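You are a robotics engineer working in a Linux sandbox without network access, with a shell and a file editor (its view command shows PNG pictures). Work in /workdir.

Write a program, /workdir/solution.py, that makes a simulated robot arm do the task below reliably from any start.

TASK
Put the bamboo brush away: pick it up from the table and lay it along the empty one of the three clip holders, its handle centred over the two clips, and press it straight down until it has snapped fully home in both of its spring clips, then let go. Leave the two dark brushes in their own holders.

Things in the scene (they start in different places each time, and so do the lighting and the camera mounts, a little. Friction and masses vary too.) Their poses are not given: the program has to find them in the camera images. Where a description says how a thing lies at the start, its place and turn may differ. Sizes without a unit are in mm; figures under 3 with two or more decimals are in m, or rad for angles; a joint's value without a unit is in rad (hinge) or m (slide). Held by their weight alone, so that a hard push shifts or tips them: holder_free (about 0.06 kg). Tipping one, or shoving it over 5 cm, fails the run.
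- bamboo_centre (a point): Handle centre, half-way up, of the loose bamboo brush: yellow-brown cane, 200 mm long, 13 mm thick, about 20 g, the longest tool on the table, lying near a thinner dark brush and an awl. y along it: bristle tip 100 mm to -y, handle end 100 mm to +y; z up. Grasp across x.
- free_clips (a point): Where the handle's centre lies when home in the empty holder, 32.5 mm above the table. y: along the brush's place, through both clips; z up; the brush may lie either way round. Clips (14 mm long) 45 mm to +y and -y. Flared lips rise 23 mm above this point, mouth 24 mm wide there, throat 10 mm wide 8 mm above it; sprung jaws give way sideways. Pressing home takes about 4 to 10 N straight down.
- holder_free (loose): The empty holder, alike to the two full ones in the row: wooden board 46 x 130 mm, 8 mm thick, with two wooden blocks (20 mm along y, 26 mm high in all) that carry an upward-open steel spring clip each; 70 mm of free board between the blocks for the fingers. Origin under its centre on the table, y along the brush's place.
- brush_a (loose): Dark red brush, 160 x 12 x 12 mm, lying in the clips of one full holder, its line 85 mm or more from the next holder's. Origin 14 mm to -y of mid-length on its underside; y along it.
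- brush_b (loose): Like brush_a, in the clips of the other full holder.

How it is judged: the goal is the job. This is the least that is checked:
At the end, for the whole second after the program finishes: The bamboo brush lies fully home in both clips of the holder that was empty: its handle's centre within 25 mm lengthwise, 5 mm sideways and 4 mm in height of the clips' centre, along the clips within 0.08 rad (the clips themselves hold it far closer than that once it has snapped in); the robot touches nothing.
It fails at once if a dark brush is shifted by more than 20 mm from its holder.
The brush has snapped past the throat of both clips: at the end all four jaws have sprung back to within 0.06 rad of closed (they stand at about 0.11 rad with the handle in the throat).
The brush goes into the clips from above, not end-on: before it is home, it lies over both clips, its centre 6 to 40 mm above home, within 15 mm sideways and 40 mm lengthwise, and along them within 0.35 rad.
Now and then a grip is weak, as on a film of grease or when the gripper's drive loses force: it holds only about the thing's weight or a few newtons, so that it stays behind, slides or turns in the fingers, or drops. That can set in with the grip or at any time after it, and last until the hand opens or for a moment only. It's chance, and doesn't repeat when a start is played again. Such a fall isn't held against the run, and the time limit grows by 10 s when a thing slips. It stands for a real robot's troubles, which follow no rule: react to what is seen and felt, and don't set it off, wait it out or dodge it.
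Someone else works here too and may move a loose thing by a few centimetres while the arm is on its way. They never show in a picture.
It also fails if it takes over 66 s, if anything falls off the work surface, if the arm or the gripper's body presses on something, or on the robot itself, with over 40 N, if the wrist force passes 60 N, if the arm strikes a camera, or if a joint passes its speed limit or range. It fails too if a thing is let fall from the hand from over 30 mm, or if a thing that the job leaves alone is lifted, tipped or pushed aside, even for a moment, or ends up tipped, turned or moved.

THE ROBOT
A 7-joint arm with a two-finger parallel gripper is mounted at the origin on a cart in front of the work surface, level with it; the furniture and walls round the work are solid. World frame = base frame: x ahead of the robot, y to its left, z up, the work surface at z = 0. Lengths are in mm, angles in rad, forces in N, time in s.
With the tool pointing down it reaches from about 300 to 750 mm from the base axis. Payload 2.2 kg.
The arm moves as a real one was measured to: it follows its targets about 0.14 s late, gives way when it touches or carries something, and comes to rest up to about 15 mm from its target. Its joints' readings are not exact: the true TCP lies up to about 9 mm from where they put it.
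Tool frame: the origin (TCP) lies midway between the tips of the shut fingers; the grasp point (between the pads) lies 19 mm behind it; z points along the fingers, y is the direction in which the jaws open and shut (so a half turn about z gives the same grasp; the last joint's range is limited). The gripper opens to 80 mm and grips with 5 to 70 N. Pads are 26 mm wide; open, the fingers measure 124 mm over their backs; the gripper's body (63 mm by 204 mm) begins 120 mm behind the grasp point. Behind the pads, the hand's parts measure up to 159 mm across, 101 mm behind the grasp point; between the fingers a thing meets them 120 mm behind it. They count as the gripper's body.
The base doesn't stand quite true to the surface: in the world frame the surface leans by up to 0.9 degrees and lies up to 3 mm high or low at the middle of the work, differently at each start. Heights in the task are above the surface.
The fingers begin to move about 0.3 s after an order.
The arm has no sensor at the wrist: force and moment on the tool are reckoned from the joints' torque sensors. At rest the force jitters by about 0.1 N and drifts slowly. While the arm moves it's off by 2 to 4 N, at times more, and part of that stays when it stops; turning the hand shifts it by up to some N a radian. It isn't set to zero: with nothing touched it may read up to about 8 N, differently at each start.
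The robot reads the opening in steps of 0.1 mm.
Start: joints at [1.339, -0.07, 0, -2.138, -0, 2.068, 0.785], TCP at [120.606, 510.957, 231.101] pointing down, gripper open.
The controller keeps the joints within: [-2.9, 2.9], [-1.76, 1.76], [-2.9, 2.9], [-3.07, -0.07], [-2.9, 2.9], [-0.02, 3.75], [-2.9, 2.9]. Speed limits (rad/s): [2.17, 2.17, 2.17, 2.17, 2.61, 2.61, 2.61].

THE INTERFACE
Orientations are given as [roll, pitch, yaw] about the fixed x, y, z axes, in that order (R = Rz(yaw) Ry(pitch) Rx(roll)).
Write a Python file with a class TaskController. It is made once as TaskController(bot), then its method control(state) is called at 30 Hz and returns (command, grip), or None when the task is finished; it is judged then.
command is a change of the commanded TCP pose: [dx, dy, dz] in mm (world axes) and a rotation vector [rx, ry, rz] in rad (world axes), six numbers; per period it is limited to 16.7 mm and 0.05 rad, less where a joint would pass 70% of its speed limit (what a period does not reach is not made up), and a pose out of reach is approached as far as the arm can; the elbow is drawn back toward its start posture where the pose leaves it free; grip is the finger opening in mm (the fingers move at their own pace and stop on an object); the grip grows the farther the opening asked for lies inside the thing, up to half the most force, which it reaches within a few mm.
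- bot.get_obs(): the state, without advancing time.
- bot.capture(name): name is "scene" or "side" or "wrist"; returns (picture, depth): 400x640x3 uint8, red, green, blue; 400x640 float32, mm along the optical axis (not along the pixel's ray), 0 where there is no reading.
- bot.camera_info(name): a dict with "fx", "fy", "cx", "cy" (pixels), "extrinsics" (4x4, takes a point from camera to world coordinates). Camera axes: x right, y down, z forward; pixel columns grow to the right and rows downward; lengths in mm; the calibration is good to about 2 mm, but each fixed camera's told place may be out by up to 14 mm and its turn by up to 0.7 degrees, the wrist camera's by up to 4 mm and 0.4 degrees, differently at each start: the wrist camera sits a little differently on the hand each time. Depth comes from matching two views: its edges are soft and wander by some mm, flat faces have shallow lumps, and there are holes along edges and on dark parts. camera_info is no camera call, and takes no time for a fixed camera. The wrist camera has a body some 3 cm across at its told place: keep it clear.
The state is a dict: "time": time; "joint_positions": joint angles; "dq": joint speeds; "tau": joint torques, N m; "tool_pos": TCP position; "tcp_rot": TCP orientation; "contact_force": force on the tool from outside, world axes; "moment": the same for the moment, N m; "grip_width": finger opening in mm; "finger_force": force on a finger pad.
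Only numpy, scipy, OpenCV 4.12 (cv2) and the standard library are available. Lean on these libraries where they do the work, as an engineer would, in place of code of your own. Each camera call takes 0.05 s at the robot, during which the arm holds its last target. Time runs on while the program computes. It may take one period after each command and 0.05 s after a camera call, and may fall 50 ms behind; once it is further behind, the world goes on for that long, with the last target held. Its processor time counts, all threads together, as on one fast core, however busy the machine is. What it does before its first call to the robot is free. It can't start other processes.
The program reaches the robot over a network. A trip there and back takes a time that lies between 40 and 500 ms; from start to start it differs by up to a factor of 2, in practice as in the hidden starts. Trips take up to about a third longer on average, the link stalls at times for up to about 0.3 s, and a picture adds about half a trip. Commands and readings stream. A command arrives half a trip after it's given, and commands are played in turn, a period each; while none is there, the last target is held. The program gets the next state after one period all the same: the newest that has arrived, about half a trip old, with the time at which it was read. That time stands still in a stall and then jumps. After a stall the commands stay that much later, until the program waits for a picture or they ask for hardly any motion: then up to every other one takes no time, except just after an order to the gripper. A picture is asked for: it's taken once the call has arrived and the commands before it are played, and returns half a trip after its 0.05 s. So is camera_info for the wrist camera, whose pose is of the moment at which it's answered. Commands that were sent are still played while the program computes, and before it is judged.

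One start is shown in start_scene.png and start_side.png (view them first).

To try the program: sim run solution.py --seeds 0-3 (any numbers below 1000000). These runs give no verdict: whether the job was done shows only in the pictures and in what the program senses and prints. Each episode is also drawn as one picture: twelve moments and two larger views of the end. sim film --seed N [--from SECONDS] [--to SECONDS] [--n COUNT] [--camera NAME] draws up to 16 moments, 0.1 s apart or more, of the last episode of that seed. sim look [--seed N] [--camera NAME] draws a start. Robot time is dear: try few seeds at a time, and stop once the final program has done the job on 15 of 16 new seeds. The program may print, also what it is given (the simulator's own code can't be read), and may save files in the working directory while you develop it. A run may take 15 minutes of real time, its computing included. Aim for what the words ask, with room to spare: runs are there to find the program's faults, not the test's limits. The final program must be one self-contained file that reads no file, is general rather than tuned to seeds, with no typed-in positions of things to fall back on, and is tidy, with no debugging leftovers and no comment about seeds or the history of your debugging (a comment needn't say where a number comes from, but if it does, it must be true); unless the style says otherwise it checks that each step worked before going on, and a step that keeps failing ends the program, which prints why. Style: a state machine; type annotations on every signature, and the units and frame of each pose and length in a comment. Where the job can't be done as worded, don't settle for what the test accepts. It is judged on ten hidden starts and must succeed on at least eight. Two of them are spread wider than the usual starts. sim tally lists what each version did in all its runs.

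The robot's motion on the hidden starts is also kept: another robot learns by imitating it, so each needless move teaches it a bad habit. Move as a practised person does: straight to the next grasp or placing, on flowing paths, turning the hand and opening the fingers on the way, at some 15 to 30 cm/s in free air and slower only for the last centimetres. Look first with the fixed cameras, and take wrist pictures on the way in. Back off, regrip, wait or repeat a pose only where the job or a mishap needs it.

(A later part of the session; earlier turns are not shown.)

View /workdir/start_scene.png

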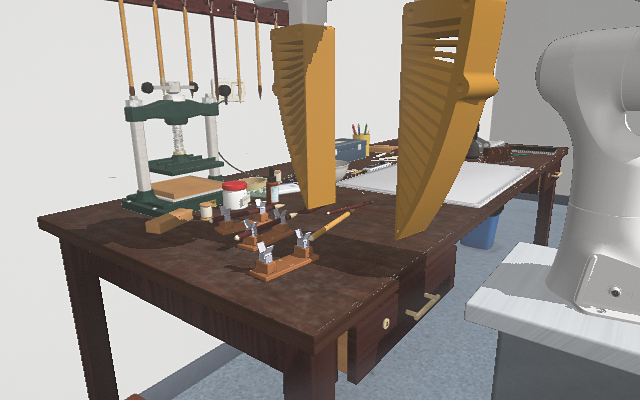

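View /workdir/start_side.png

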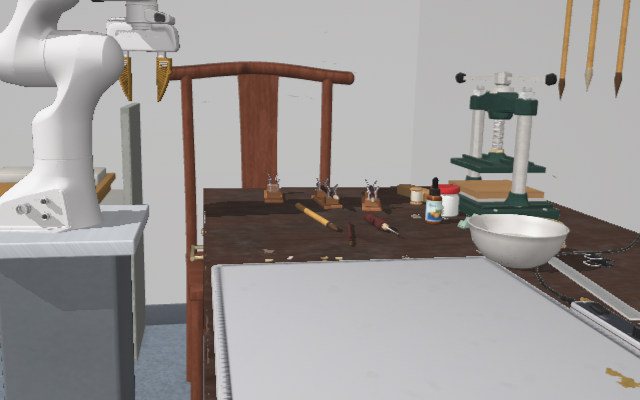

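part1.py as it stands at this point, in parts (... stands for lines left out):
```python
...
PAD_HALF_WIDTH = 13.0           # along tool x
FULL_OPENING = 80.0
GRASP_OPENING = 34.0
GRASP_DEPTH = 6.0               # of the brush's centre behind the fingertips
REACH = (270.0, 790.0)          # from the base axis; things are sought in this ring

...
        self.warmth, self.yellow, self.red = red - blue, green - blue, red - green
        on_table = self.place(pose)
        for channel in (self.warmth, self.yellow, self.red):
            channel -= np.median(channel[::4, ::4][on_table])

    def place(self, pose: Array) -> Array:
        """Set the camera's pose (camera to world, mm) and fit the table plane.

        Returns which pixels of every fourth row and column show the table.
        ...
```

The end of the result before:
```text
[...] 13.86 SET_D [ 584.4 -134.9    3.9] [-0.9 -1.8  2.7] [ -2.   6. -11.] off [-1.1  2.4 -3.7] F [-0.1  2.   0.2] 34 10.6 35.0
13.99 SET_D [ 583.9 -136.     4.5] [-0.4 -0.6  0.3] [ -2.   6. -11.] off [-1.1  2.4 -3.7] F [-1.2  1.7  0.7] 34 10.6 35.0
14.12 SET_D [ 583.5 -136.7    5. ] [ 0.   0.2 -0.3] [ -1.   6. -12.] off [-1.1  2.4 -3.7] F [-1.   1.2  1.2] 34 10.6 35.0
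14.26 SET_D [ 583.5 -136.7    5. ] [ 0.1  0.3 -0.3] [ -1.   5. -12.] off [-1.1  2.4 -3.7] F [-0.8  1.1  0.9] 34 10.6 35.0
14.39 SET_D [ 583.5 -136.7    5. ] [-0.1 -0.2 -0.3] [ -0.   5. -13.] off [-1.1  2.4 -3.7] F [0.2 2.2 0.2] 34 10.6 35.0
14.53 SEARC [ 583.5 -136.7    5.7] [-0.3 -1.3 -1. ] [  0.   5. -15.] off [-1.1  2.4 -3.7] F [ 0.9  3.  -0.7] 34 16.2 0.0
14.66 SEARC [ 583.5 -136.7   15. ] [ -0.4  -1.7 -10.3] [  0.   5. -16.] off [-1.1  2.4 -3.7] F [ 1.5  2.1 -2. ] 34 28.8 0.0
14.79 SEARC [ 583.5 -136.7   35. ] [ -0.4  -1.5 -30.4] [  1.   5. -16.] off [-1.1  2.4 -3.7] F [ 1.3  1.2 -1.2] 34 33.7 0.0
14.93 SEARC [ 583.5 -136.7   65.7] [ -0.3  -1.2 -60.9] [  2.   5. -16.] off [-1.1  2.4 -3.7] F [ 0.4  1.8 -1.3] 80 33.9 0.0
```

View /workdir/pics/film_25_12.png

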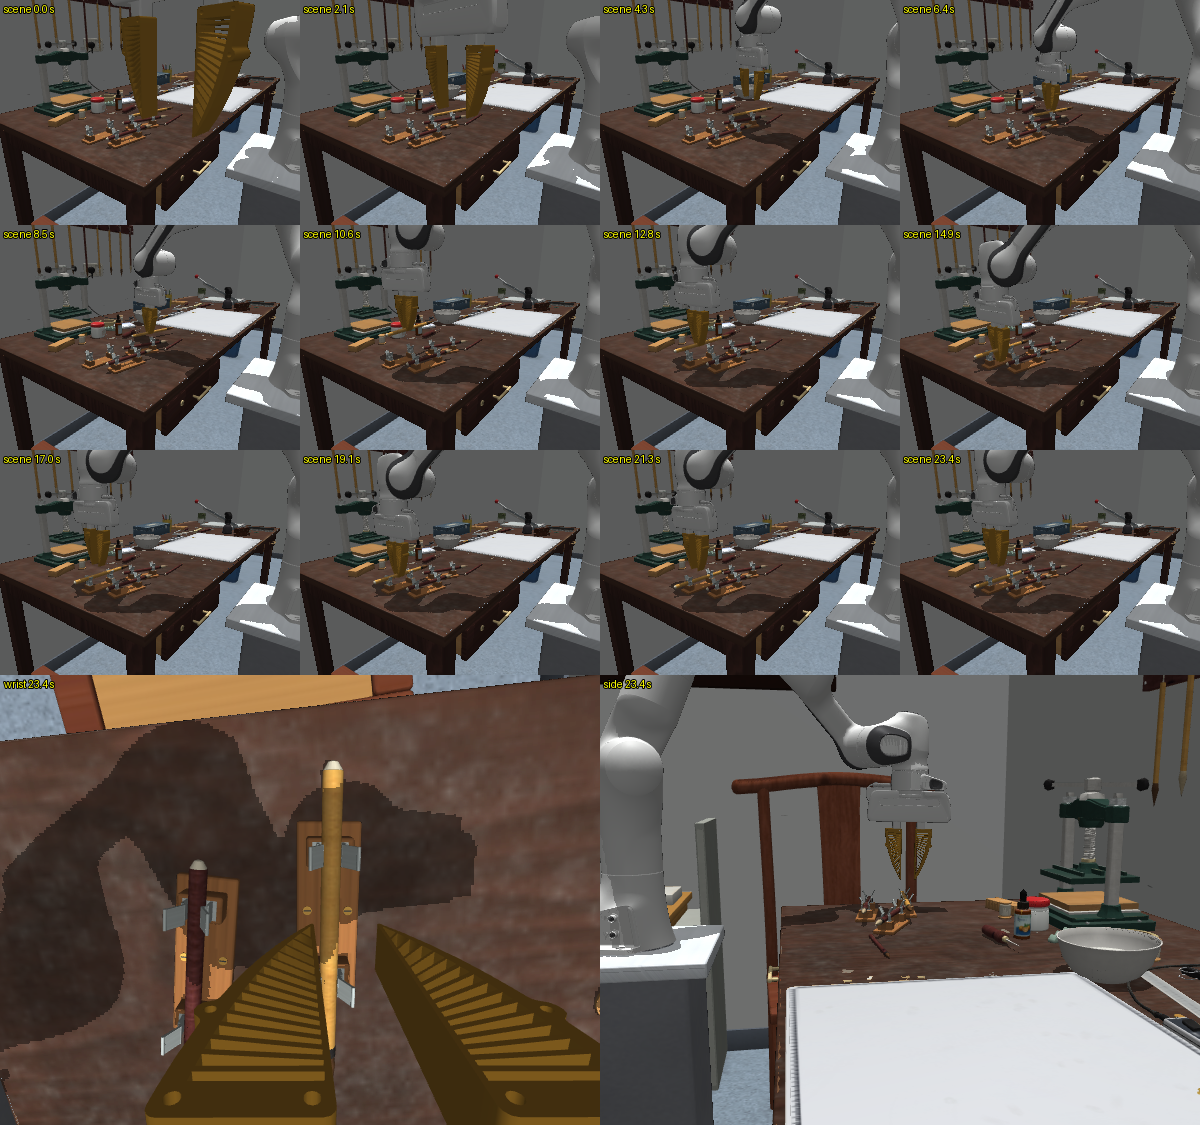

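```bash
cd /workdir; python3 - <<'E'
from ed import *
import re
f='part1.py'
sub(f,"GRASP_DEPTH = 6.0               # of the brush's centre behind the fingertips","GRASP_DEPTH = 7.0               # of the brush's centre behind the fingertips, which just graze the table")
sub(f,'''            channel -= np.median(channel[::4, ::4][on_table])
''','''            channel -= np.median(channel[::4, ::4][on_table])
        glaring = (picture[..., 1] >= 250) & (picture[..., 2] < 220)  # overexposed, yet still yellow
        self.yellow[glaring] = np.maximum(self.yellow[glaring], 0.3)
''')
f='part2.py'
sub(f,"arm.pad_force > 1.0","arm.pad_force > 0.6")
sub(f,"@ down < 2.0","@ down < 1.7");sub(f,"@ down > 4.5","@ down > 5.5")
sub(f,'''        """The brush (world, mm) lying on the table or on other things."""
''','''        """The brush (world, mm) lying on the table or on other things. Also sees if the holder has shifted."""
        if self.home_measured:
            self.home = facing(fit_holder(view, self.home) or self.home, self.arm.yaw)
''')
sub(f,'''        view = yield from self.wrist_view()
        self.home = facing(fit_holder(view, self.home) or self.home, arm.yaw)
        brush = self.lying_brush(view)
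''','''        brush = self.lying_brush((yield from self.wrist_view()))
''')
sub(f,'''        print(f"The brush is home in both clips ({self.arm.time:.1f} s).")
''','')
sub(f,'''        return Phase.DONE
''','''        print(f"{arm.time:.1f} s: the brush is home: {along:+.1f} mm lengthwise; at the clips within "
              f"{np.abs(across).max():.1f} mm sideways and {np.abs(rise).max():.1f} mm in height.")
        return Phase.DONE
''')
sub(f,'''        phase, visits = Phase.SURVEY, Counter()
        while phase is not Phase.DONE:
            visits[phase] += 1
            if visits[phase] > MAX_VISITS:
                raise TaskFailure(f"{phase.name} keeps failing; last trouble: {self.trouble}")
            self.phase = phase
            phase = yield from self.phases[phase]()
''','''        visits: Counter[Phase] = Counter()
        while self.phase is not Phase.DONE:
            visits[self.phase] += 1
            if visits[self.phase] > MAX_VISITS:
                raise TaskFailure(f"{self.phase.name} keeps failing; last trouble: {self.trouble}")
            self.phase = yield from self.phases[self.phase]()
''')
sub(f,'''        self.trouble = "none" ''','''        self.phase = Phase.SURVEY
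        self.trouble = "none" ''')
for f in('part1.py','part2.py'):
    s=open(f).read();s=re.sub(r"^ *(view|self)\.(dbg\w*|found) = .*\n","",s,flags=re.M);open(f,'w').write(s)
E
sh b.sh; cp cur.py solution.py; cat solution.py | sed -n '1,420p'
```

```bash
cd /workdir; sed -n '420,1000p' solution.py
```

```text
"""Pick up the bamboo brush and press it into the empty clip holder.

Lengths are in mm, angles in rad, forces in N and times in s. Frames:
  world   the robot's base as its joint readings give it: x ahead, y left, z up;
  tool    origin between the fingertips, z along the fingers, y across the jaws,
          x along a held brush, toward the wrist camera's side;
  camera  x right, y down, z forward.
A "height" is measured from the table plane that the camera in question sees.
"""
from __future__ import annotations

from collections import Counter, deque
from dataclasses import dataclass
from enum import Enum, auto
from typing import Any, Callable, Generator

import cv2
import numpy as np
from scipy.optimize import least_squares
from scipy.spatial.transform import Rotation

cv2.setNumThreads(1)

Array = np.ndarray
UP = np.array([0.0, 0.0, 1.0])  # world
PERIOD = 1 / 30                 # s

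# The things, mm.
BRUSH_RADIUS = 6.5
CANE_HALF_LENGTH = 100.0        # the yellow handle; ferrule and bristles come on top
BOARD_HALF_LENGTH, BOARD_HALF_WIDTH, BOARD_HEIGHT = 65.0, 23.0, 8.0
CLIP_OFFSET = 45.0              # along the holder, from its centre
HOME_HEIGHT = 32.5              # the handle's centre when home
LIP_HEIGHT = 55.5

# The robot, mm.
PAD_HALF_WIDTH = 13.0           # along tool x
FULL_OPENING = 80.0
GRASP_OPENING = 34.0
GRASP_DEPTH = 7.0               # of the brush's centre behind the fingertips, which just graze the table
REACH = (270.0, 790.0)          # from the base axis; things are sought in this ring


class TaskFailure(Exception):
    """The job cannot go on; the message says why."""


# --------------------------------------------------------------------------- geometry

def unit(vector: Array) -> Array:
    return vector / np.linalg.norm(vector, axis=-1, keepdims=True)


def heading(yaw: float) -> Array:
    """The level unit vector (world) at this yaw."""
    return np.array([np.cos(yaw), np.sin(yaw), 0.0])


def pointing_down(yaw: float) -> Rotation:
    """Tool orientation (tool to world) with the fingers down and tool x at this yaw."""
    return Rotation.from_euler("xyz", [np.pi, 0.0, yaw])


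def pose_matrix(position: Array, rotation: Rotation) -> Array:
    """4x4 transform, mm, in the frame that position and rotation are given in."""
    pose = np.eye(4)
    pose[:3, :3], pose[:3, 3] = rotation.as_matrix(), position
    return pose


def transform(pose: Array, points: Array) -> Array:
    """Apply a 4x4 transform to points (..., 3), mm."""
    return points @ pose[:3, :3].T.astype(points.dtype) + pose[:3, 3].astype(points.dtype)


def ramp(value: Array | float, low: float, high: float) -> Array:
    """0 at `low`, 1 at `high`, linear in between."""
    return np.clip((value - low) / (high - low), 0.0, 1.0)


def within_reach(x: Array, y: Array) -> Array:
    """Whether places (world, mm) lie ahead of the robot and within its reach."""
    return (x > REACH[0]) & (x * x + y * y < REACH[1] ** 2)


@dataclass
class Line:
    """A long thing: its centre (mm) and unit axis, in the world frame unless said otherwise."""
    centre: Array
    axis: Array

    @property
    def yaw(self) -> float:
        return float(np.arctan2(self.axis[1], self.axis[0]))

    def moved(self, pose: Array) -> Line:
        return Line(transform(pose, self.centre), pose[:3, :3] @ self.axis)

    def split(self, points: Array) -> tuple[Array, Array]:
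        """Distances of points along the line from its centre, and away from it, mm."""
        along = (points - self.centre) @ self.axis
        away = points - self.centre - along[..., None] * self.axis
        return along, np.linalg.norm(away, axis=-1)


# ------------------------------------------------------------------------- perception

class View:
    """A colour and depth picture with its table plane and its colours relative to the table's."""

    def __init__(self, picture: Array, depth: Array, info: dict[str, Any], pose: Array) -> None:
        self.picture, self.depth = picture, depth
        self.focal = np.array([info["fx"], info["fy"]])      # pixels
        self.principal = np.array([info["cx"], info["cy"]])  # pixels
        self.hidden = np.zeros(depth.shape, bool)            # pixels covered by the hand
        self.log_colour = cv2.LUT(picture, np.log(np.arange(256, dtype=np.float32) + 2))
        red, green, blue = cv2.split(self.log_colour)
        self.warmth, self.yellow, self.red = red - blue, green - blue, red - green
        on_table = self.place(pose)
        for channel in (self.warmth, self.yellow, self.red):
            channel -= np.median(channel[::4, ::4][on_table])
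        glaring = (picture[..., 1] >= 250) & (picture[..., 2] < 220)  # overexposed, yet still yellow
        self.yellow[glaring] = np.maximum(self.yellow[glaring], 0.3)

    def place(self, pose: Array) -> Array:
        """Set the camera's pose (camera to world, mm) and fit the table plane.

        Returns which pixels of every fourth row and column show the table.
        """
        self.pose = pose
        rows, columns = np.indices(self.depth.shape, np.float32)
        (fx, fy), (cx, cy) = self.focal.tolist(), self.principal.tolist()
        local = cv2.merge([(columns - cx) / fx * self.depth, (rows - cy) / fy * self.depth, self.depth])
        self.cloud = cv2.transform(local, pose[:3])          # world, mm
        x, y, z = np.moveaxis(self.cloud[::4, ::4], -1, 0)
        colour = self.log_colour[::4, ::4]
        brown = colour[..., 0] - colour[..., 2] > 0.1
        likely = (self.depth[::4, ::4] > 0) & brown & within_reach(x, y) & (np.abs(z) < 40)
        self.plane = np.array([0.0, 0.0, np.median(z[likely]) if likely.any() else 0.0])
        for tolerance in (10.0, 5.0, 3.0, 2.0):
            inliers = likely & (np.abs(z - self.table_z(x, y)) < tolerance)
            if inliers.sum() < 100:
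                raise TaskFailure("the camera does not see the table")
            design = np.column_stack([x[inliers], y[inliers], np.ones(inliers.sum())])
            self.plane = np.linalg.lstsq(design, z[inliers], rcond=None)[0]
        self.height = self.cloud[..., 2] - self.table_z(self.cloud[..., 0], self.cloud[..., 1])
        return inliers

    def table_z(self, x: Array | float, y: Array | float) -> Array:
        """World z of the table at world x and y, mm."""
        slope_x, slope_y, level = self.plane.tolist()
        return slope_x * x + slope_y * y + level

    def above_table(self, xy: Array, height: Array | float) -> Array:
        """World points (mm) at a height over world places (..., 2 or 3)."""
        x, y = xy[..., 0], xy[..., 1]
        return np.stack([x, y, self.table_z(x, y) + height], axis=-1)

    def height_of(self, point: Array) -> float:
        """Height of a world point, mm."""
        return float(point[2] - self.table_z(point[0], point[1]))

    def project(self, points: Array, pose: Array | None = None) -> Array:
        """Pixels (column, row) of points, mm, in the frame that the camera's pose is given in."""
        local = transform(np.linalg.inv(self.pose if pose is None else pose), points)
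        return local[..., :2] / np.maximum(local[..., 2:], 1.0) * self.focal + self.principal

    def sees(self, pixels: Array) -> Array:
        """Whether pixels (n, m, 2) lie in the picture and clear of the hand."""
        return sample((~self.hidden).astype(np.float32), pixels) > 0.99

    def hide(self, mask: Array, margin: int) -> None:
        """Mark pixels, and a margin (pixels) round them, as covered by the hand."""
        self.hidden |= cv2.dilate(mask.astype(np.uint8), np.ones((2 * margin + 1,) * 2, np.uint8)) > 0


def sample(image: Array, pixels: Array) -> Array:
    """Interpolate an image at pixels (n, m, 2); zero outside it."""
    return cv2.remap(image, pixels.astype(np.float32), None, cv2.INTER_LINEAR)


def locate_edges(view: View, pixels: Array, outward: Array, search: int) -> tuple[Array, Array]:
    """Find where yellow ends, within `search` pixels of each pixel along its outward normal.

    Returns the edge points (pixels, to a fraction) and which of them are clear edges.
    """
    steps = np.arange(-search - 2, search + 2.1, 0.5)
    profile = sample(view.yellow, pixels[:, None] + steps[:, None] * outward[:, None])
    drop = profile[:, :-8] - profile[:, 8:]
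    drop = cv2.blur(drop, (5, 1))
    rough = pixels + steps[4:-4][drop.argmax(axis=1), None] * outward
    steps = np.arange(-3.5, 3.6, 0.5)
    across = rough[:, None] + steps[:, None] * outward[:, None]
    colour = sample(view.picture, across).astype(float)
    inside, outside = colour[:, :2].mean(1, keepdims=True), colour[:, -2:].mean(1, keepdims=True)
    contrast = ((inside - outside) ** 2).sum(-1) + 1e-6
    share = ((colour - outside) * (inside - outside)).sum(-1) / contrast
    shift = (np.clip(share, 0, 1).mean(axis=1) - 0.5) * len(steps) * 0.5
    clear = (drop.max(axis=1) > 0.12) & (contrast[:, 0] > 12 ** 2) & view.sees(across).all(axis=1)
    return rough + shift[:, None] * outward, clear


def image_normals(view: View, points: Array, along: Array, outward: Array,
                  pose: Array | None = None) -> tuple[Array, Array]:
    """Pixels of points on edges that run `along`, and the edges' outward unit normals in the picture."""
    pixels = view.project(points, pose)
    tangent = unit(view.project(points + along, pose) - pixels)
    normal = tangent[:, ::-1] * [1, -1]
    side = np.sign(((view.project(points + outward, pose) - pixels) * normal).sum(-1))
    return pixels, normal * side[:, None]


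def calibrate_mount(view: View, told: Array, opening: float) -> Array | None:
    """Correct the wrist camera's pose (camera to tool, mm) by the outline of the open fingers."""
    points, along, outward = [], [], []  # tool frame, mm
    for side in (-1, 1):
        tip = [([x, side * opening / 2, 0], [1, 0, 0]) for x in np.linspace(-9, 8, 16)]
        rear = [([-PAD_HALF_WIDTH, side * opening / 2, z], [0, 0, 1]) for z in np.linspace(-10, -85, 24)]
        for point, direction in tip + rear:
            points.append(point), along.append(direction), outward.append([0, -side, 0])
    points, along, outward = (np.array(rows, float) for rows in (points, along, outward))
    spread = np.array([2.5, 2.5, 2.5, 0.004, 0.004, 0.004])  # of the mount: mm and rad

    def corrected(change: Array) -> Array:
        return told @ pose_matrix(change[:3], Rotation.from_rotvec(change[3:]))

    change = np.zeros(6)
    for search in (18, 4):
        pixels, normals = image_normals(view, points, along, outward, corrected(change))
        edges, clear = locate_edges(view, pixels, normals, search)
        if clear.sum() < len(points) / 2:
            return None

        def misfit(trial: Array) -> Array:
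            gaps = ((view.project(points, corrected(trial)) - edges) * normals).sum(-1)
            return np.concatenate([gaps[clear] / 0.5, trial / spread])

        change = least_squares(misfit, change, loss="soft_l1", x_scale=spread, max_nfev=12).x
    return corrected(change) if np.all(np.abs(change) < 3 * spread) else None


class TopView:
    """A square grid over the table, on which patterns are matched at every place and yaw."""

    def __init__(self, view: View, low: Array, high: Array, cell: float, yaw_count: int) -> None:
        # low, high: the corners, world x and y in mm; cell: mm.
        self.view, self.cell = view, cell
        self.places = np.stack(np.meshgrid(np.arange(low[0], high[0], cell),
                                           np.arange(low[1], high[1], cell)), axis=-1)
        self.yaws = np.arange(yaw_count) * np.pi / yaw_count
        self.reachable = within_reach(self.places[..., 0], self.places[..., 1])

    def layer(self, feature: Array, height: float, unseen: float = 0.0) -> Array:
        """A feature of the picture laid onto the plane at this height (mm)."""
        pixels = self.view.project(self.view.above_table(self.places, height))
        return sample(np.where(self.view.hidden, np.float32(0), feature - unseen), pixels) + unseen

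    def at_both_ends(self, layer: Array, distance: float, size: float) -> Array:
        """Scores (yaw, row, column): the lesser of the layer's means over two patches (mm) fore and aft."""
        means = cv2.blur(layer, (round(size / self.cell),) * 2)
        shifts = [np.column_stack([np.eye(2), heading(yaw)[:2] * distance / self.cell]) for yaw in self.yaws]
        return np.stack([np.minimum(*(cv2.warpAffine(means, shift * [1, 1, side], means.shape[::-1])
                                      for side in (-1, 1))) for shift in shifts])

    def match(self, layer: Array, pattern: Callable[[Array, Array], Array], radius: float) -> Array:
        """Scores (yaw, row, column) of a pattern over |along| and |across| (mm) of this radius."""
        count = int(radius / self.cell)
        y, x = np.mgrid[-count:count + 1, -count:count + 1] * self.cell
        padded = np.pad(layer, count)
        kernels = (pattern(np.abs(x * np.cos(yaw) + y * np.sin(yaw)),
                           np.abs(y * np.cos(yaw) - x * np.sin(yaw))) for yaw in self.yaws)
        return np.stack([cv2.matchTemplate(padded, kernel.astype(np.float32), cv2.TM_CCORR)
                         for kernel in kernels])

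    def best(self, scores: Array, height: float) -> tuple[Line, float]:
        """The reachable place with the best score, as a line at this height (mm), and the score."""
        scores = scores * self.reachable
        turn, row, column = np.unravel_index(scores.argmax(), scores.shape)
        centre = self.view.above_table(self.places[row, column], height)
        return Line(centre, heading(self.yaws[turn])), float(scores[turn, row, column])


def mean_over(region: Array) -> Array:
    """Kernel that averages over a region."""
    return region / region.sum()


def spot_brush(view: View) -> Line | None:
    """Roughly where the bamboo brush lies on the table, from a fixed camera."""
    def bar(along: Array, across: Array) -> Array:
        beside = (along < CANE_HALF_LENGTH) & (across > 20) & (across < 32)
        beyond = (along > CANE_HALF_LENGTH) & (along < CANE_HALF_LENGTH + 25) & (across < 7)
        return (mean_over((along < CANE_HALF_LENGTH) & (across < 7))
                - 0.6 * mean_over(beside) - 0.2 * mean_over(beyond))

    # Cane has a yellower hue than the holders' wood, and lies lower than the clutter.
    hue = cv2.cvtColor(view.picture.astype(np.float32), cv2.COLOR_RGB2HSV)[..., 0]  # degrees
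    cane = ramp(view.yellow, 0.08, 0.25) * ramp(hue, 27.5, 31.0)
    cane *= (view.height < 30) | (view.depth == 0)
    top = TopView(view, np.array([200.0, -600.0]), np.array([880.0, 600.0]), 4.0, 24)
    line, score = top.best(top.match(top.layer(cane, BRUSH_RADIUS), bar, 128), BRUSH_RADIUS)
    return line if score > 0.25 else None


def spot_empty_holder(view: View, around: Array, half_size: Array, yaw: float | None = None) -> Line | None:
    """Roughly where the empty holder's home line is, within half_size (mm) of a world place.

    yaw: which way it is expected to lie, if that is known.
    """
    def board(along: Array, across: Array) -> Array:
        margin = np.maximum(along - BOARD_HALF_LENGTH, across - BOARD_HALF_WIDTH)
        return mean_over(margin < 0) - 0.7 * mean_over((margin > 1) & (margin < 13))

    height = np.where(view.depth > 0, view.height, 0.0)
    wood = ramp(view.yellow, 0.08, 0.24) * ((height > -30) & (height < 40))
    steel = ramp(-view.warmth, 0.12, 0.3) * ((height > -30) & (height < 90))
    top = TopView(view, around[:2] - half_size, around[:2] + half_size, 4.0, 24)
    boards = top.match(top.layer(wood, BOARD_HEIGHT / 2, unseen=0.5), board, 88)
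    blocks = top.at_both_ends(top.layer(wood, 2 * BOARD_HEIGHT, unseen=0.5), CLIP_OFFSET, 28)
    clips = top.at_both_ends(top.layer(steel, HOME_HEIGHT + 8, unseen=0.3), CLIP_OFFSET, 20)
    scores = (boards + 0.3 * blocks + 0.4 * np.minimum(clips, 0.6)) * (clips > 0.04)
    if yaw is not None:
        scores -= 0.2 * np.sin(top.yaws - yaw)[:, None, None] ** 2
    found = []
    for _ in range(3):
        line, score = top.best(scores, HOME_HEIGHT)
        if score < 0.6:
            break
        found.append((dark_red_share(view, line), score, line))
        along, away = line.split(view.above_table(top.places, HOME_HEIGHT))
        scores[:, (np.abs(along) < 110) & (away < 50)] = 0
    empty = [(score - 2 * share, line) for share, score, line in found if share < 0.3]
    return max(empty, key=lambda entry: entry[0])[1] if empty else None


def dark_red_share(view: View, home: Line) -> float:
    """The dark red area round a holder's centre, as a share of what a brush in it would show."""
    x, y = np.mgrid[-36:37:2, -36:37:2]  # world, mm from the centre
    pixels = view.project(home.centre + np.stack([x, y, 0 * x], axis=-1))
    seen = view.sees(pixels) & (np.hypot(x, y) <= 36)
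    red = (sample(view.red - view.yellow, pixels) > 0.25) & seen
    return float(red.sum() / (0.2 * max(seen.sum(), 300)))


def fit_holder(view: View, rough: Line) -> Line | None:
    """The home line, to a fraction of a mm, from the outline of the holder's board."""
    outline = []  # holder frame (along, across), mm: a point and the outward normal there
    for side in (-1, 1):
        outline += [(s, side * BOARD_HALF_WIDTH, 0, side) for s in np.linspace(-62, 62, 42)]
        outline += [(side * BOARD_HALF_LENGTH, s, side, 0) for s in np.linspace(-20, 20, 12)]
    outline = np.array(outline)

    def laid_out(place: Array) -> tuple[Array, Array]:
        """World points and normals of the outline for a place (world x, y in mm; yaw)."""
        axes = np.array([heading(place[2]), heading(place[2] + np.pi / 2)])
        points, outward = outline[:, :2] @ axes + [place[0], place[1], 0], outline[:, 2:] @ axes
        # A side that faces the camera shows its lower edge, any other its rounded upper edge.
        facing = ((view.pose[:3, 3] - points) * outward).sum(-1) > 0
        return view.above_table(points, np.where(facing, 0.0, BOARD_HEIGHT - 2)), outward

    place = start = np.array([rough.centre[0], rough.centre[1], rough.yaw])
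    for search in (16, 4):
        points, outward = laid_out(place)
        pixels, normals = image_normals(view, points, np.cross(UP, outward), outward)
        edges, clear = locate_edges(view, pixels, normals, search)
        # Blocks and clips that stand out over the board's edge are not its outline.
        clear &= sample(view.height, (edges - normals)[None])[0] < BOARD_HEIGHT + 3
        if clear.sum() < 15:
            return None

        def misfit(trial: Array) -> Array:
            gaps = ((view.project(laid_out(trial)[0]) - edges) * normals).sum(-1)
            return np.concatenate([gaps[clear], (trial - start) / [30, 30, 0.5]])

        fit = least_squares(misfit, place, loss="soft_l1", f_scale=0.5, x_scale=[1, 1, 0.02], max_nfev=12)
        place = fit.x
    agreeing = outline[clear][np.abs(fit.fun[:-3]) < 1.7]
    long_sides = agreeing[agreeing[:, 3] != 0]
    pinned = len(long_sides) >= 12 and np.ptp(long_sides[:, 0]) >= 40 and len(agreeing) >= len(long_sides) + 3
    if not pinned or len(agreeing) < 0.7 * clear.sum() or np.linalg.norm((place - start)[:2]) > 20:
        return None
    ends = view.above_table(place[:2] + np.outer([-1, 1], heading(place[2])[:2]), HOME_HEIGHT)
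    return Line(ends.mean(axis=0), unit(ends[1] - ends[0]))


def find_brush(view: View, region: Array | None = None) -> Line | None:
    """The bamboo brush in a wrist picture, at any height and slope: a long, narrow, yellow ridge.

    region: the pixels to consider, all if None.
    """
    usable = (view.depth > 0) & ~view.hidden
    # A closing fills in whatever is narrow and nearer than its surroundings.
    behind = cv2.morphologyEx(view.depth, cv2.MORPH_CLOSE, np.ones((45, 45), np.uint8))
    ridge = usable & (behind - view.depth > 3) & (view.height > 3)
    if region is not None:
        ridge &= region
    wooden = usable & (view.yellow > 0.2) & (view.height > 5)
    cane = ridge & wooden & (view.height > BOARD_HEIGHT + 1)
    points = view.cloud[cane][::3].astype(float)             # world, mm
    others = view.cloud[wooden][::3].astype(float)           # world, mm
    others = others[::1 + len(others) // 4000]
    if len(points) < 40:
        return None

    def covered_length(line: Line) -> float:
        """Length (mm) along the line over which cane lies close to it and no wood lies beside it."""
        def counts(cloud: Array, nearest: float, farthest: float) -> Array:
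            along, away = line.split(cloud)
            bins = np.clip(along / 5 + 50, 0, 100).astype(int)
            return np.bincount(bins[(away >= nearest) & (away < farthest)], minlength=101)

        on, beside = counts(points, 0, 5), counts(others, 10, 18)
        return 5.0 * np.count_nonzero((on >= 3) & (on > 4 * beside))

    pairs = points[np.random.default_rng(0).integers(len(points), size=(160, 2))]
    guesses = [Line(a, unit(b - a)) for a, b in pairs if 25 < np.linalg.norm(b - a) < 170][:60]
    if not guesses:
        return None
    line = max(guesses, key=covered_length)
    for _ in range(3):
```

```text
    for _ in range(3):
        near = points[line.split(points)[1] < 7]
        fit = cv2.fitLine(near.astype(np.float32), cv2.DIST_HUBER, 0, 0.01, 0.01).ravel().astype(float)
        line = Line(fit[3:], fit[:3])
    if covered_length(line) < 45:
        return None

    # The dark ferrule parts the short tuft of bristles from the cane.
    along, away = line.split(view.cloud[cane].astype(float))
    along = np.sort(along[(away < 7) & (np.abs(along) < 1.7 * CANE_HALF_LENGTH)])
    stretches = [part for part in np.split(along, np.flatnonzero(np.diff(along) > 5) + 1) if np.ptp(part) > 38]
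    if not stretches:
        return None
    ends = np.array([stretches[0][0], stretches[-1][-1]])
    middle = ends.mean()
    if np.ptp(ends) < 1.85 * CANE_HALF_LENGTH:
        # Part of it is out of sight: measure from the end that lies in the open, if one does.
        in_sight = np.pad(~view.hidden[1:-1, 1:-1], 1).astype(np.uint8)
        pixels = view.project(line.centre + np.outer(ends, line.axis))
        margins = sample(cv2.distanceTransform(in_sight, cv2.DIST_L2, 3), pixels[None])[0]
        if margins.max() > 10:
            end = margins.argmax()
            middle = ends[end] + (1 - 2 * end) * (CANE_HALF_LENGTH - 3)  # the cap is not yellow
    # The points lie on the side that faces the camera.
    toward_camera = unit(np.cross(line.axis, np.cross(view.pose[:3, 3] - line.centre, line.axis)))
    return Line(line.centre + middle * line.axis - 0.82 * BRUSH_RADIUS * toward_camera, line.axis)


def plan_grasp(view: View, brush: Line) -> tuple[float, float]:
    """Where along the brush to grasp (mm from its centre), and how wide (mm) to open, to miss its neighbours."""
    points = view.cloud[(view.depth > 0) & ~view.hidden & (view.height > 4)].astype(float) - brush.centre
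    sideways = unit(np.cross(UP, brush.axis))
    along, across = points @ brush.axis, np.abs(points @ sideways)
    over_tips = points @ np.cross(brush.axis, sideways) + GRASP_DEPTH
    # The widest half opening at which a wedge-shaped finger still passes each point.
    room = across - np.interp(over_tips, [0, 30, 60], [2, 18, 30])
    in_the_way = (over_tips > 0) & (across > BRUSH_RADIUS + 4)

    def room_at(shift: float) -> float:
        beside = np.sort(room[in_the_way & (np.abs(along - shift) < PAD_HALF_WIDTH + 4)])
        return float(beside[8]) if len(beside) > 8 else np.inf

    shift = min((0.0, -9.0, 9.0, -18.0, 18.0, -35.0, 35.0, -55.0, 55.0),
                key=lambda s: abs(s) + 10 * max(0.0, 16 - room_at(s)))
    return shift, float(np.clip(room_at(shift) + BRUSH_RADIUS, 20.0, GRASP_OPENING))


# ----------------------------------------------------------------------------- motion

Motion = Generator[None, None, Any]  # yields once for each control period


# The arm's links (modified Denavit-Hartenberg a and d in m, twist in quarter turns), and the way from
# the last joint to the fingertips in m. Stiffness and friction were fitted to its logged motion.
LINKS = [(0, 0.333, 0), (0, 0, -1), (0, 0.316, 1), (0.0825, 0, 1), (-0.0825, 0.384, -1), (0, 0, 1), (0.088, 0, 1)]
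TOOL_LENGTH = 0.3123
JOINT_STIFFNESS = np.array([47.0, 30.0, 55.0, 29.0, 40.0, 31.0, 10.0])  # N m / rad
TOOL_STIFFNESS = np.repeat([310.0, 15.0], 3)                            # N / m, N m / rad
JOINT_FRICTION = np.array([0.57, 1.12, 0.42, 1.07, 1.16, 0.55, 0.4])    # N m
TO_MM = np.repeat([1000.0, 1.0], 3)                                     # a twist in m, rad to mm, rad


def jacobian(joints: Array) -> Array:
    """6x7: the tool's twist (world, m and rad) per rad of each joint."""
    frame, origin, axes, origins = np.eye(3), np.zeros(3), [], []
    for (a, d, twist), angle in zip(LINKS, joints):
        origin = origin + a * frame[:, 0]
        frame = frame @ cv2.Rodrigues(np.array([twist * np.pi / 2, 0, 0]))[0] @ cv2.Rodrigues(angle * UP)[0]
        origin = origin + d * frame[:, 2]
        axes.append(frame[:, 2])
        origins.append(origin)
    tips = origin + TOOL_LENGTH * frame[:, 2]
    return np.vstack([np.cross(axes, tips - np.array(origins)).T, np.transpose(axes)])


class Arm:
    """Steers the tool to a goal pose (world, mm).

    The arm is a spring with sticky joints, so the commanded pose leads the goal by what the joints'
    friction takes up, and is trimmed by whatever offset the readings show to be left.
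    """

    LAG = 0.18  # s, of the arm behind its targets, settling included

    def __init__(self, state: dict[str, Any]) -> None:
        self.trips: list[float] = []      # s, network round trips measured so far
        self.clock = self.time = state["time"]
        self.read(state)
        self.goal, self.goal_rotation = self.position, self.rotation  # world, mm
        self.aim, self.aim_rotation = self.position, self.rotation    # the goal, trimmed
        self.sent, self.sent_rotation = self.position, self.rotation  # the commanded pose
        self.grip = FULL_OPENING          # mm, opening asked for
        self.push = 0.0                   # N, straight down, on top of the goal
        self.offset = np.zeros(4)         # reached minus aimed: world x, y, z in mm, and yaw
        self.trimming = True              # off while in contact
        self.sliding = np.zeros(7)        # -1 to 1: the way each joint was last asked to move
        self.history: deque[Array] = deque(maxlen=90)  # time, then the aim's x, y, z and yaw

    @property
    def delay(self) -> float:
        """Time (s) from a command to the reading that shows its effect."""
        return float(np.median(self.trips or [0.25])) + self.LAG

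    @property
    def pose(self) -> Array:
        """Tool to world, mm."""
        return pose_matrix(self.position, self.rotation)

    @property
    def yaw(self) -> float:
        return yaw_of(self.goal_rotation)

    def read(self, state: dict[str, Any]) -> None:
        self.time = state["time"]
        self.joints = np.array(state["joint_positions"], float)
        self.position = np.array(state["tool_pos"], float)            # world, mm
        self.rotation = Rotation.from_euler("xyz", state["tcp_rot"])  # tool to world
        self.lift_force = float(state["contact_force"][2])            # N, world z, not zeroed
        self.opening = float(state["grip_width"])                     # mm
        self.pad_force = float(state["finger_force"])                 # N

    def update(self, state: dict[str, Any]) -> None:
        """Take in a state, and compare it with the aim that it answers."""
        fresh = state["time"] > self.time
        self.read(state)
        self.clock = max(self.clock + (0.0 if fresh else PERIOD), self.time)
        if not (fresh and self.trimming and self.history):
            return
        times, *aims = np.array(self.history).T
        before, then, after = np.array([np.interp(self.time - self.delay + np.array([-0.2, 0.0, 0.1]), times, aim)
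                                        for aim in aims]).T
        surprise = np.append(self.position, yaw_of(self.rotation)) - then - self.offset
        # While the arm moves, an error in the delay looks like an offset, mostly along the way.
        velocity, spin = np.split((after - before) / 0.3, [3])
        surprise[:3] -= velocity * (surprise[:3] @ velocity) / (velocity @ velocity + 20.0 ** 2)
        surprise[3:] /= 1 + (spin / 0.05) ** 2
        self.offset += 0.07 * surprise / (1 + (velocity @ velocity / 80.0 ** 2) ** 2)
        limit = np.array([12.0, 12.0, 12.0, 0.04])
        self.offset = np.clip(self.offset, -limit, limit)

    def command(self) -> tuple[Array, float]:
        """The next change of the commanded pose (world, mm and rad), and the opening (mm)."""
        aim = self.goal - self.offset[:3]
        aim_rotation = Rotation.from_rotvec(-self.offset[3] * UP) * self.goal_rotation
        advance = np.append(aim - self.aim, (aim_rotation * self.aim_rotation.inv()).as_rotvec())
        if self.history and self.clock - self.history[-1][0] > 2 * PERIOD:  # the aim was held meanwhile
            self.history.append(np.append(self.clock - PERIOD, self.history[-1][1:]))
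        self.history.append(np.array([self.clock, *aim, yaw_of(aim_rotation)]))
        self.aim, self.aim_rotation = aim, aim_rotation

        jac = jacobian(self.joints)
        self.sliding = np.clip(self.sliding + np.linalg.pinv(jac) @ (advance / TO_MM) / 1e-3, -1.0, 1.0)
        # Making up for all of the friction would set the arm hunting.
        torque = 0.5 * JOINT_FRICTION * self.sliding - self.push * jac[2]
        stiffness = np.diag(JOINT_STIFFNESS) + jac.T @ np.diag(TOOL_STIFFNESS) @ jac
        lead = TO_MM * (jac @ np.linalg.solve(stiffness, torque))

        step = aim + lead[:3] - self.sent
        turn = (Rotation.from_rotvec(lead[3:]) * aim_rotation * self.sent_rotation.inv()).as_rotvec()
        step *= min(1.0, 12.0 / max(np.linalg.norm(step), 1e-9))
        turn *= min(1.0, 0.04 / max(np.linalg.norm(turn), 1e-9))
        self.sent, self.sent_rotation = self.sent + step, Rotation.from_rotvec(turn) * self.sent_rotation
        return np.append(step, turn), self.grip

    def glide(self, corners: list[Array], rotation: Rotation | None = None, speed: float = 270.0,
              last_speed: float = 30.0, turn_from: float = 0.0, turn_until: float = 0.0,
              stop: Callable[[], bool] | None = None) -> Motion:
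        """Flow through corners (world, mm), rounding them and easing from speed to last_speed (mm/s).

        The hand turns on the way, except in the first turn_from and the last turn_until mm.
        Returns False if `stop` ended the move early.
        """
        path = rounded_path([self.goal, *corners])
        travel = np.concatenate([[0.0], np.cumsum(np.linalg.norm(np.diff(path, axis=0), axis=1))])
        first_rotation = self.goal_rotation
        turn = np.zeros(3) if rotation is None else (rotation * first_rotation.inv()).as_rotvec()
        length = max(travel[-1], 1e-3)
        begin = min(turn_from, 0.5 * length)
        end = max(length - turn_until, begin + 0.3 * length)
        speed = min(speed, 0.7 * (end - begin) / max(np.linalg.norm(turn), 1e-6))  # at most about 1 rad/s
        done = pace = 0.0
        while done < length:
            if stop is not None and stop():
                return False
            left = length - done
            pace = min(pace + 600.0 * PERIOD, speed, last_speed + 3.0 * left)
            done = min(done + pace * PERIOD, length)
            self.goal = np.array([np.interp(done, travel, column) for column in path.T])
            share = float(ramp(done, begin, end))
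            self.goal_rotation = Rotation.from_rotvec(turn * share * share * (3 - 2 * share)) * first_rotation
            yield
        return True

    def bear_down(self, limit: float, until: Callable[[], bool]) -> Motion:
        """Push harder, up to `limit` N, until told. Returns whether `until` came true."""
        while self.push < limit and not until():
            self.push += 15.0 * PERIOD
            yield
        return (yield from self.hold(self.delay + 0.2, until))

    def hold(self, limit: float, until: Callable[[], bool] | None = None) -> Motion:
        """Keep the goal for at most `limit` s. Returns whether `until` came true."""
        for _ in range(round(limit / PERIOD)):
            if until is not None and until():
                return True
            yield
        return until is not None and until()


def rounded_path(corners: list[Array], radius: float = 45.0) -> Array:
    """Points (mm) along a polyline whose corners are cut by parabolas up to `radius` mm from them."""
    t = np.linspace(0, 1, 12)[:, None]
    path = [corners[0][None]]
    for before, corner, after in zip(corners, corners[1:], corners[2:]):
        entry, leave = (corner + (other - corner) * min(0.5, radius / max(np.linalg.norm(other - corner), 1e-6))
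                        for other in (before, after))
        path.append((1 - t) ** 2 * entry + 2 * t * (1 - t) * corner + t ** 2 * leave)
    return np.vstack([*path, corners[-1][None]])


def yaw_of(rotation: Rotation) -> float:
    """Yaw of tool x in the world, unwrapped round the middle of the last joint's range."""
    x = rotation.apply([1.0, 0.0, 0.0])
    return float(np.arctan2(-x[0], x[1]) + np.pi / 2)


def facing(line: Line, yaw: float) -> Line:
    """The line, pointed whichever way round is nearer this yaw and easy on the last joint."""
    near = yaw + (line.yaw - yaw + np.pi / 2) % np.pi - np.pi / 2
    near += np.pi * (int(near < -0.5) - int(near > 3.1))
    return Line(line.centre, line.axis * np.sign(line.axis @ heading(near)))


def pitched_along(axis: Array) -> Rotation:
    """Tool orientation (tool to world) with tool x along this axis (world) and the jaws level."""
    return Rotation.from_euler("xyz", [np.pi, -np.arcsin(axis[2]), np.arctan2(axis[1], axis[0])])


# ---------------------------------------------------------------------- state machine

class Phase(Enum):
    SURVEY = auto()    # find the brush with a fixed camera
    APPROACH = auto()  # go over it and measure it with the wrist camera
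    GRASP = auto()
    CARRY = auto()     # lift it and bring it near the empty holder
    ALIGN = auto()     # line it up just over the clips
    PRESS = auto()
    RELEASE = auto()   # let go, rise, and see whether it is home
    SEARCH = auto()    # after a mishap: find the brush again
    SET_DOWN = auto()  # after a mishap: lay a badly held brush back on the table
    DONE = auto()


Step = Generator[None, None, Phase]  # runs one phase and returns the next

LOOK_HEIGHT = 85.0              # mm, of the fingertips for a wrist picture of the brush
CARRY_HEIGHT = 110.0            # mm, of the fingertips; the brush clears the clips and the bottles
HOVER_RISE = 40.0               # mm, of the brush over its home for the last look; it clears the lips
TOUCH_RISE = 17.0               # mm, of the brush over its home just before it meets the lips
SEATED_FORCE = 11.0             # N, more than the snap takes
PRESS_FORCE = 14.0              # N
JAMMED_FORCE = 26.0             # N
MAX_VISITS = 6                  # to any one phase


class TaskController:
    """The state machine: each phase is a generator that moves the arm and names the next phase."""

    def __init__(self, bot: Any) -> None:
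        self.bot = bot
        self.arm = Arm(bot.get_obs())
        self.phases: dict[Phase, Callable[[], Step]] = {
            Phase.SURVEY: self.survey, Phase.APPROACH: self.approach, Phase.GRASP: self.grasp,
            Phase.CARRY: self.carry, Phase.ALIGN: self.align, Phase.PRESS: self.press,
            Phase.RELEASE: self.release, Phase.SEARCH: self.search, Phase.SET_DOWN: self.set_down}
        self.phase = Phase.SURVEY
        self.trouble = "none"               # what last went wrong
        self.wrist_info: dict[str, Any] = {}
        self.mount = np.eye(4)              # wrist camera to tool, mm
        self.mount_calibrated = False
        self.view: View | None = None       # the latest wrist picture
< truncated lines 282-283 >
...here it first lay
        self.held: Line | None = None       # tool frame, mm: the brush in the fingers
        self.home: Line | None = None       # world, mm: its place in the empty holder
        self.home_measured = False          # by the wrist camera
        self.machine = self.run()

    def control(self, state: dict[str, Any]) -> tuple[Array, float] | None:
        self.arm.update(state)
        try:
            next(self.machine)
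        except StopIteration:
            return None
        except TaskFailure as failure:
            print(f"Giving up: {failure}.")
            return None
        return self.arm.command()

    def run(self) -> Motion:
        visits: Counter[Phase] = Counter()
        while self.phase is not Phase.DONE:
            visits[self.phase] += 1
            if visits[self.phase] > MAX_VISITS:
                raise TaskFailure(f"{self.phase.name} keeps failing; last trouble: {self.trouble}")
            self.phase = yield from self.phases[self.phase]()

    def setback(self, trouble: str, remedy: Phase) -> Phase:
        self.trouble = trouble
        print(f"{self.arm.time:.1f} s: {trouble}; going to {remedy.name}.")
        return remedy

    # Looking.

    def capture(self, name: str) -> tuple[Array, Array]:
        """Take a picture and refresh the arm's readings. It lasts one and a half trips and 0.05 s."""
        asked = self.bot.get_obs()["time"]
        picture, depth = self.bot.capture(name)
        self.arm.read(self.bot.get_obs())
        self.arm.trips.append(float(np.clip((self.arm.time - asked - 0.05) / 1.5, 0.04, 0.6)))
        return picture, depth

    def fixed_view(self, name: str) -> View:
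        info = self.bot.camera_info(name)
        return View(*self.capture(name), info, info["extrinsics"])

    def wrist_view(self) -> Generator[None, None, View]:
        """Take a wrist picture as the arm comes to rest, with the fingers marked as hidden."""
        arm = self.arm
        arm.trimming = False
        yield from arm.hold(arm.LAG + 0.05)
        picture, depth = self.capture("wrist")
        arm.trimming = True
        view = View(picture, depth, self.wrist_info, arm.pose @ self.mount)
        if not self.mount_calibrated and arm.opening > FULL_OPENING - 2:
            mount = calibrate_mount(view, self.mount, arm.opening)
            if mount is not None:
                self.mount, self.mount_calibrated = mount, True
                view.place(arm.pose @ mount)
        x, y, z = cv2.split(cv2.transform(view.cloud, np.linalg.inv(arm.pose)[:3]))  # tool frame, mm
        finger = (np.abs(x) < PAD_HALF_WIDTH + 6) & (z < 2) & (np.abs(y) > arm.opening / 2 - 4)
        view.hide(finger & (depth > 0), 5)
        self.view = view
        return view

    def lying_brush(self, view: View) -> Line | None:
        """The brush (world, mm) lying on the table or on other things. Also sees if the holder has shifted."""
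        if self.home_measured:
            self.home = facing(fit_holder(view, self.home) or self.home, self.arm.yaw)
        reachable = within_reach(view.cloud[..., 0], view.cloud[..., 1])
        brush = find_brush(view, reachable & (view.height < 90))
        if brush is None or abs(brush.axis[2]) > 0.6:
            return None
        if view.height_of(brush.centre) < BRUSH_RADIUS + 2.5:
            ends = view.above_table(brush.centre + np.outer([-1, 1], brush.axis), BRUSH_RADIUS)
            brush = Line(ends.mean(axis=0), unit(ends[1] - ends[0]))
        return facing(brush, self.arm.yaw)

    def spot_holder(self) -> Line | None:
        """The home line (world, mm), roughly, from the scene camera."""
        return spot_empty_holder(self.fixed_view("scene"), np.array([540.0, 0.0]), np.array([340.0, 640.0]))

    def inspect(self) -> Generator[None, None, Phase | None]:
        """Measure the held brush and the holder in one wrist picture. Returns a remedy if one is needed."""
        view = yield from self.wrist_view()
        in_hand = (view.depth > 0) & (view.height > LIP_HEIGHT + 6)
        brush = find_brush(view, in_hand)
        if self.grip_lost():
            return self.lose_brush()
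        if brush is None:
            return self.setback("the brush cannot be seen in the fingers", Phase.SET_DOWN)
        seen = brush.moved(np.linalg.inv(self.arm.pose))
        # Flat pads keep it in their middle plane.
        self.held = Line(seen.centre * [1, 0, 1], unit(seen.axis * [1, 0, 1]) * np.sign(seen.axis[0]))
        shift, slope = self.held.centre[0], self.held.axis[2]
        behind_tips = shift * slope - self.held.centre[2]
        if abs(shift) > 27 or abs(slope) > 0.3 or behind_tips > 16:
            return self.setback("the brush has slid or turned in the fingers", Phase.SET_DOWN)
        view.hide(in_hand, 4)
        rough = home = fit_holder(view, self.home) if self.home_measured else None
        if home is None:
            rough = spot_empty_holder(view, self.home.centre, np.array([200.0, 170.0]), self.home.yaw)
            home = None if rough is None else fit_holder(view, rough)
        self.home_measured = home is not None
        if home is None:
            rough = rough or self.spot_holder()
            if rough is None:
                raise TaskFailure("no empty holder is in sight")
            self.home = facing(rough, self.arm.yaw)
            return self.setback("the empty holder is not in clear view", Phase.CARRY)
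        self.home = facing(home, self.arm.yaw)
        return None

    # Helpers.

    def grip_lost(self) -> bool:
        return self.arm.opening < BRUSH_RADIUS

    def lose_brush(self) -> Phase:
        """Note the place over which the brush left the fingers."""
        self.brush = Line(self.view.above_table(self.arm.position, BRUSH_RADIUS), heading(self.arm.yaw))
        return self.setback("the brush slipped out of the fingers", Phase.SEARCH)

    def let_go(self) -> Motion:
        """Open the fingers; they are slow to start, which leaves time to take the load off the arm."""
        arm = self.arm
        arm.grip = GRASP_OPENING
        rest = arm.position - 1.5 * UP
        for goal, push in zip(np.linspace(arm.goal, rest, 8), np.linspace(arm.push, 0.0, 8)):
            arm.goal, arm.push = goal, push
            yield
        if not (yield from arm.hold(3.0, lambda: arm.opening > 2 * BRUSH_RADIUS + 2)):
            raise TaskFailure("the fingers do not open")

    def raised(self, height: float) -> list[Array]:
        """The corner (world, mm) straight above the tool at this height, unless it is about as high already."""
        corner = self.view.above_table(self.arm.goal, height)
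        return [corner] if corner[2] > self.arm.goal[2] + 15 else []

    def placing_pose(self, line: Line, rise: float, slack: float = 14.0) -> tuple[Array, Rotation]:
        """Tool position (world, mm) and orientation that hold the brush `rise` mm over a line.

        The fingers keep within `slack` mm of the line's centre, by default between a holder's
        blocks, even if that leaves the brush a little off centre.
        """
        pitch = float(np.clip(np.arcsin(self.held.axis[2]), -0.5, 0.5))
        rotation = pitched_along(line.axis) * Rotation.from_euler("y", pitch)
        centre = rotation.apply(self.held.centre)  # from the tool, in world axes
        shift = centre @ line.axis
        return line.centre + rise * UP - centre + (shift - np.clip(shift, -slack, slack)) * line.axis, rotation

    def lies_in_clips(self, brush: Line) -> bool:
        """Whether the brush lies along the holder in the mouths of both clips, or deeper."""
        if not self.home_measured:
            return False
        along, across, rise = self.clip_errors(brush)
        along_both = np.abs(across).max() < 6 and rise.max() < 22
        return bool(along_both and (abs(along) < 22 or abs(along) < 60 and rise.min() < 5))

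    def clip_errors(self, brush: Line) -> tuple[float, Array, Array]:
        """The brush against its home, mm: lengthwise, and sideways and upward at each clip."""
        clips = self.home.centre + np.outer([-CLIP_OFFSET, CLIP_OFFSET], self.home.axis)
        gaps = brush.centre + np.outer(brush.split(clips)[0], brush.axis) - clips
        along = float(self.home.split(brush.centre)[0])
        if abs(brush.axis @ self.home.axis) < 0.9:
            along = np.inf
        return along, gaps @ np.cross(UP, self.home.axis), gaps[:, 2]

    # Phases.

    def survey(self) -> Step:
        arm = self.arm
        self.wrist_info = self.bot.camera_info("wrist")
        self.mount = np.linalg.inv(arm.pose) @ self.wrist_info["extrinsics"]
        brush = spot_brush(self.fixed_view("side")) or spot_brush(self.fixed_view("scene"))
        if brush is None:
            return self.setback("the fixed cameras do not show the bamboo brush", Phase.SURVEY)
        # A fixed camera's heights are less true than the table is level.
        self.brush = Line(np.array([*brush.centre[:2], BRUSH_RADIUS]), brush.axis)
        yield
        return Phase.APPROACH

    def approach(self) -> Step:
        arm = self.arm
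        expected = facing(self.brush, arm.yaw)
        arm.grip = FULL_OPENING
        spot = expected.centre + (LOOK_HEIGHT - BRUSH_RADIUS) * UP
        yield from arm.glide([spot], pointing_down(expected.yaw), turn_until=30.0)
        brush = self.lying_brush((yield from self.wrist_view()))
        if brush is None:
            return self.setback("the brush is not under the hand", Phase.SEARCH)
        self.brush = brush
        return Phase.GRASP

    def search(self) -> Step:
        arm = self.arm
        for height in (LOOK_HEIGHT + 35, LOOK_HEIGHT + 150):
            spot = self.view.above_table(self.brush.centre, height)
            for _ in arm.glide([*self.raised(CARRY_HEIGHT), spot], pointing_down(arm.yaw), turn_from=50.0):
                if self.view.height_of(arm.goal) > LIP_HEIGHT:
                    arm.grip = FULL_OPENING
                yield
            yield from arm.hold(1.5, lambda: arm.opening > FULL_OPENING - 20)
            brush = self.lying_brush((yield from self.wrist_view()))
            if brush is not None:
                self.brush = brush
                near = np.linalg.norm((brush.centre - arm.position)[:2]) < 60 and height < 150
                return Phase.GRASP if near else Phase.APPROACH
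        brush = spot_brush(self.fixed_view("side")) or spot_brush(self.fixed_view("scene"))
        if brush is None:
            return self.setback("no camera shows the brush", Phase.SEARCH)
        self.brush = Line(self.view.above_table(brush.centre, BRUSH_RADIUS), brush.axis)
        return Phase.APPROACH

    def grasp(self) -> Step:
        arm, brush = self.arm, self.brush
        in_clips = self.lies_in_clips(brush)
        shift, opening = plan_grasp(self.view, brush)
        arm.grip = opening
        if in_clips:
            shift = float(brush.split(self.home.centre)[0])
        rotation = pitched_along(brush.axis)
        down = rotation.apply([0.0, 0.0, 1.0])
        tips = brush.centre + shift * brush.axis + GRASP_DEPTH * down

        def touching() -> bool:
            return arm.pad_force > 0.6

        def arrived() -> bool:
            return touching() or (tips - arm.position) @ down < 1.7

        clear = min(50.0, 0.7 * (tips - arm.goal) @ down)
        yield from arm.glide([tips - clear * down, tips], rotation, speed=90.0, last_speed=15.0,
                             turn_until=0.6 * clear, stop=touching)
        yield from arm.hold(2.5, arrived)
        if (tips - arm.position) @ down > 5.5:
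            arm.goal = arm.position
            return self.setback("the fingers stopped short of the brush", Phase.SEARCH)
        arm.trimming = False
        arm.grip = 0.0
        yield
        if self.home is None:
            self.home = self.spot_holder()
        yield from arm.hold(2.0, lambda: arm.opening < 2 * BRUSH_RADIUS + 2)
        firm = yield from arm.hold(0.3, lambda: arm.pad_force > 15.0)
        arm.trimming = True
        if self.grip_lost() or arm.opening > 2 * BRUSH_RADIUS + 2 or not firm:
            arm.grip = opening
            yield from arm.hold(1.5, lambda: arm.opening > opening - 3)
            return self.setback("the fingers did not close firmly on the brush", Phase.SEARCH)
        # A brush that lies in the clips already is pressed where it is.
        centre = np.array([0.0 if in_clips else -shift, 0.0, (brush.centre - arm.position) @ down])
        self.held = Line(centre, np.array([1.0, 0.0, 0.0]))
        self.pickup = self.pickup or brush
        return Phase.PRESS if in_clips else Phase.CARRY

    def carry(self) -> Step:
        arm = self.arm
        if self.home is None:
            yield from arm.glide(self.raised(CARRY_HEIGHT) or [arm.goal], stop=self.grip_lost)
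            self.home = self.spot_holder()
            if self.home is None:
                return self.setback("the scene camera shows no empty holder", Phase.CARRY)
        home = self.home = facing(self.home, arm.yaw)
        # Short of the holder and to one side, the camera sees it past the fingers and the brush.
        rotation = pointing_down(home.yaw)
        spot = self.view.above_table(home.centre + rotation.apply([-55.0, 12.0, 0.0]), CARRY_HEIGHT)
        height = max(CARRY_HEIGHT, self.view.height_of(arm.goal))
        if not (yield from arm.glide([*self.raised(height), spot], rotation, speed=240.0,
                                     turn_from=65.0, stop=self.grip_lost)):
            return self.lose_brush()
        return (yield from self.inspect()) or Phase.ALIGN

    def align(self) -> Step:
        arm = self.arm
        position, rotation = self.placing_pose(self.home, HOVER_RISE)
        corner = np.array([*position[:2], max(position[2], arm.goal[2] - 5)])
        if not (yield from arm.glide([corner, position], rotation, speed=150.0, last_speed=20.0,
                                     turn_until=10.0, stop=self.grip_lost)):
            return self.lose_brush()
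        remedy = yield from self.inspect()
        if remedy is not None:
            return remedy
        position, _ = self.placing_pose(self.home, HOVER_RISE)
        if np.linalg.norm((position - arm.position)[:2]) > 8.0:
            return self.setback("the holder is not under the brush", Phase.ALIGN)
        return Phase.PRESS

    def press(self) -> Step:
        arm = self.arm
        seat, rotation = self.placing_pose(self.home, 0.0)  # the tool's pose with the brush home
        free_force = arm.lift_force                         # N, with nothing touched

        def rise() -> float:
            """Of the brush over its home (mm), if it has not moved in the fingers."""
            return float(arm.position[2] - seat[2])

        def ended() -> bool:
            force = arm.lift_force - free_force
            seated = force > SEATED_FORCE and rise() < 2.5
            return seated or force > JAMMED_FORCE or rise() < -7.0 or self.grip_lost()
```

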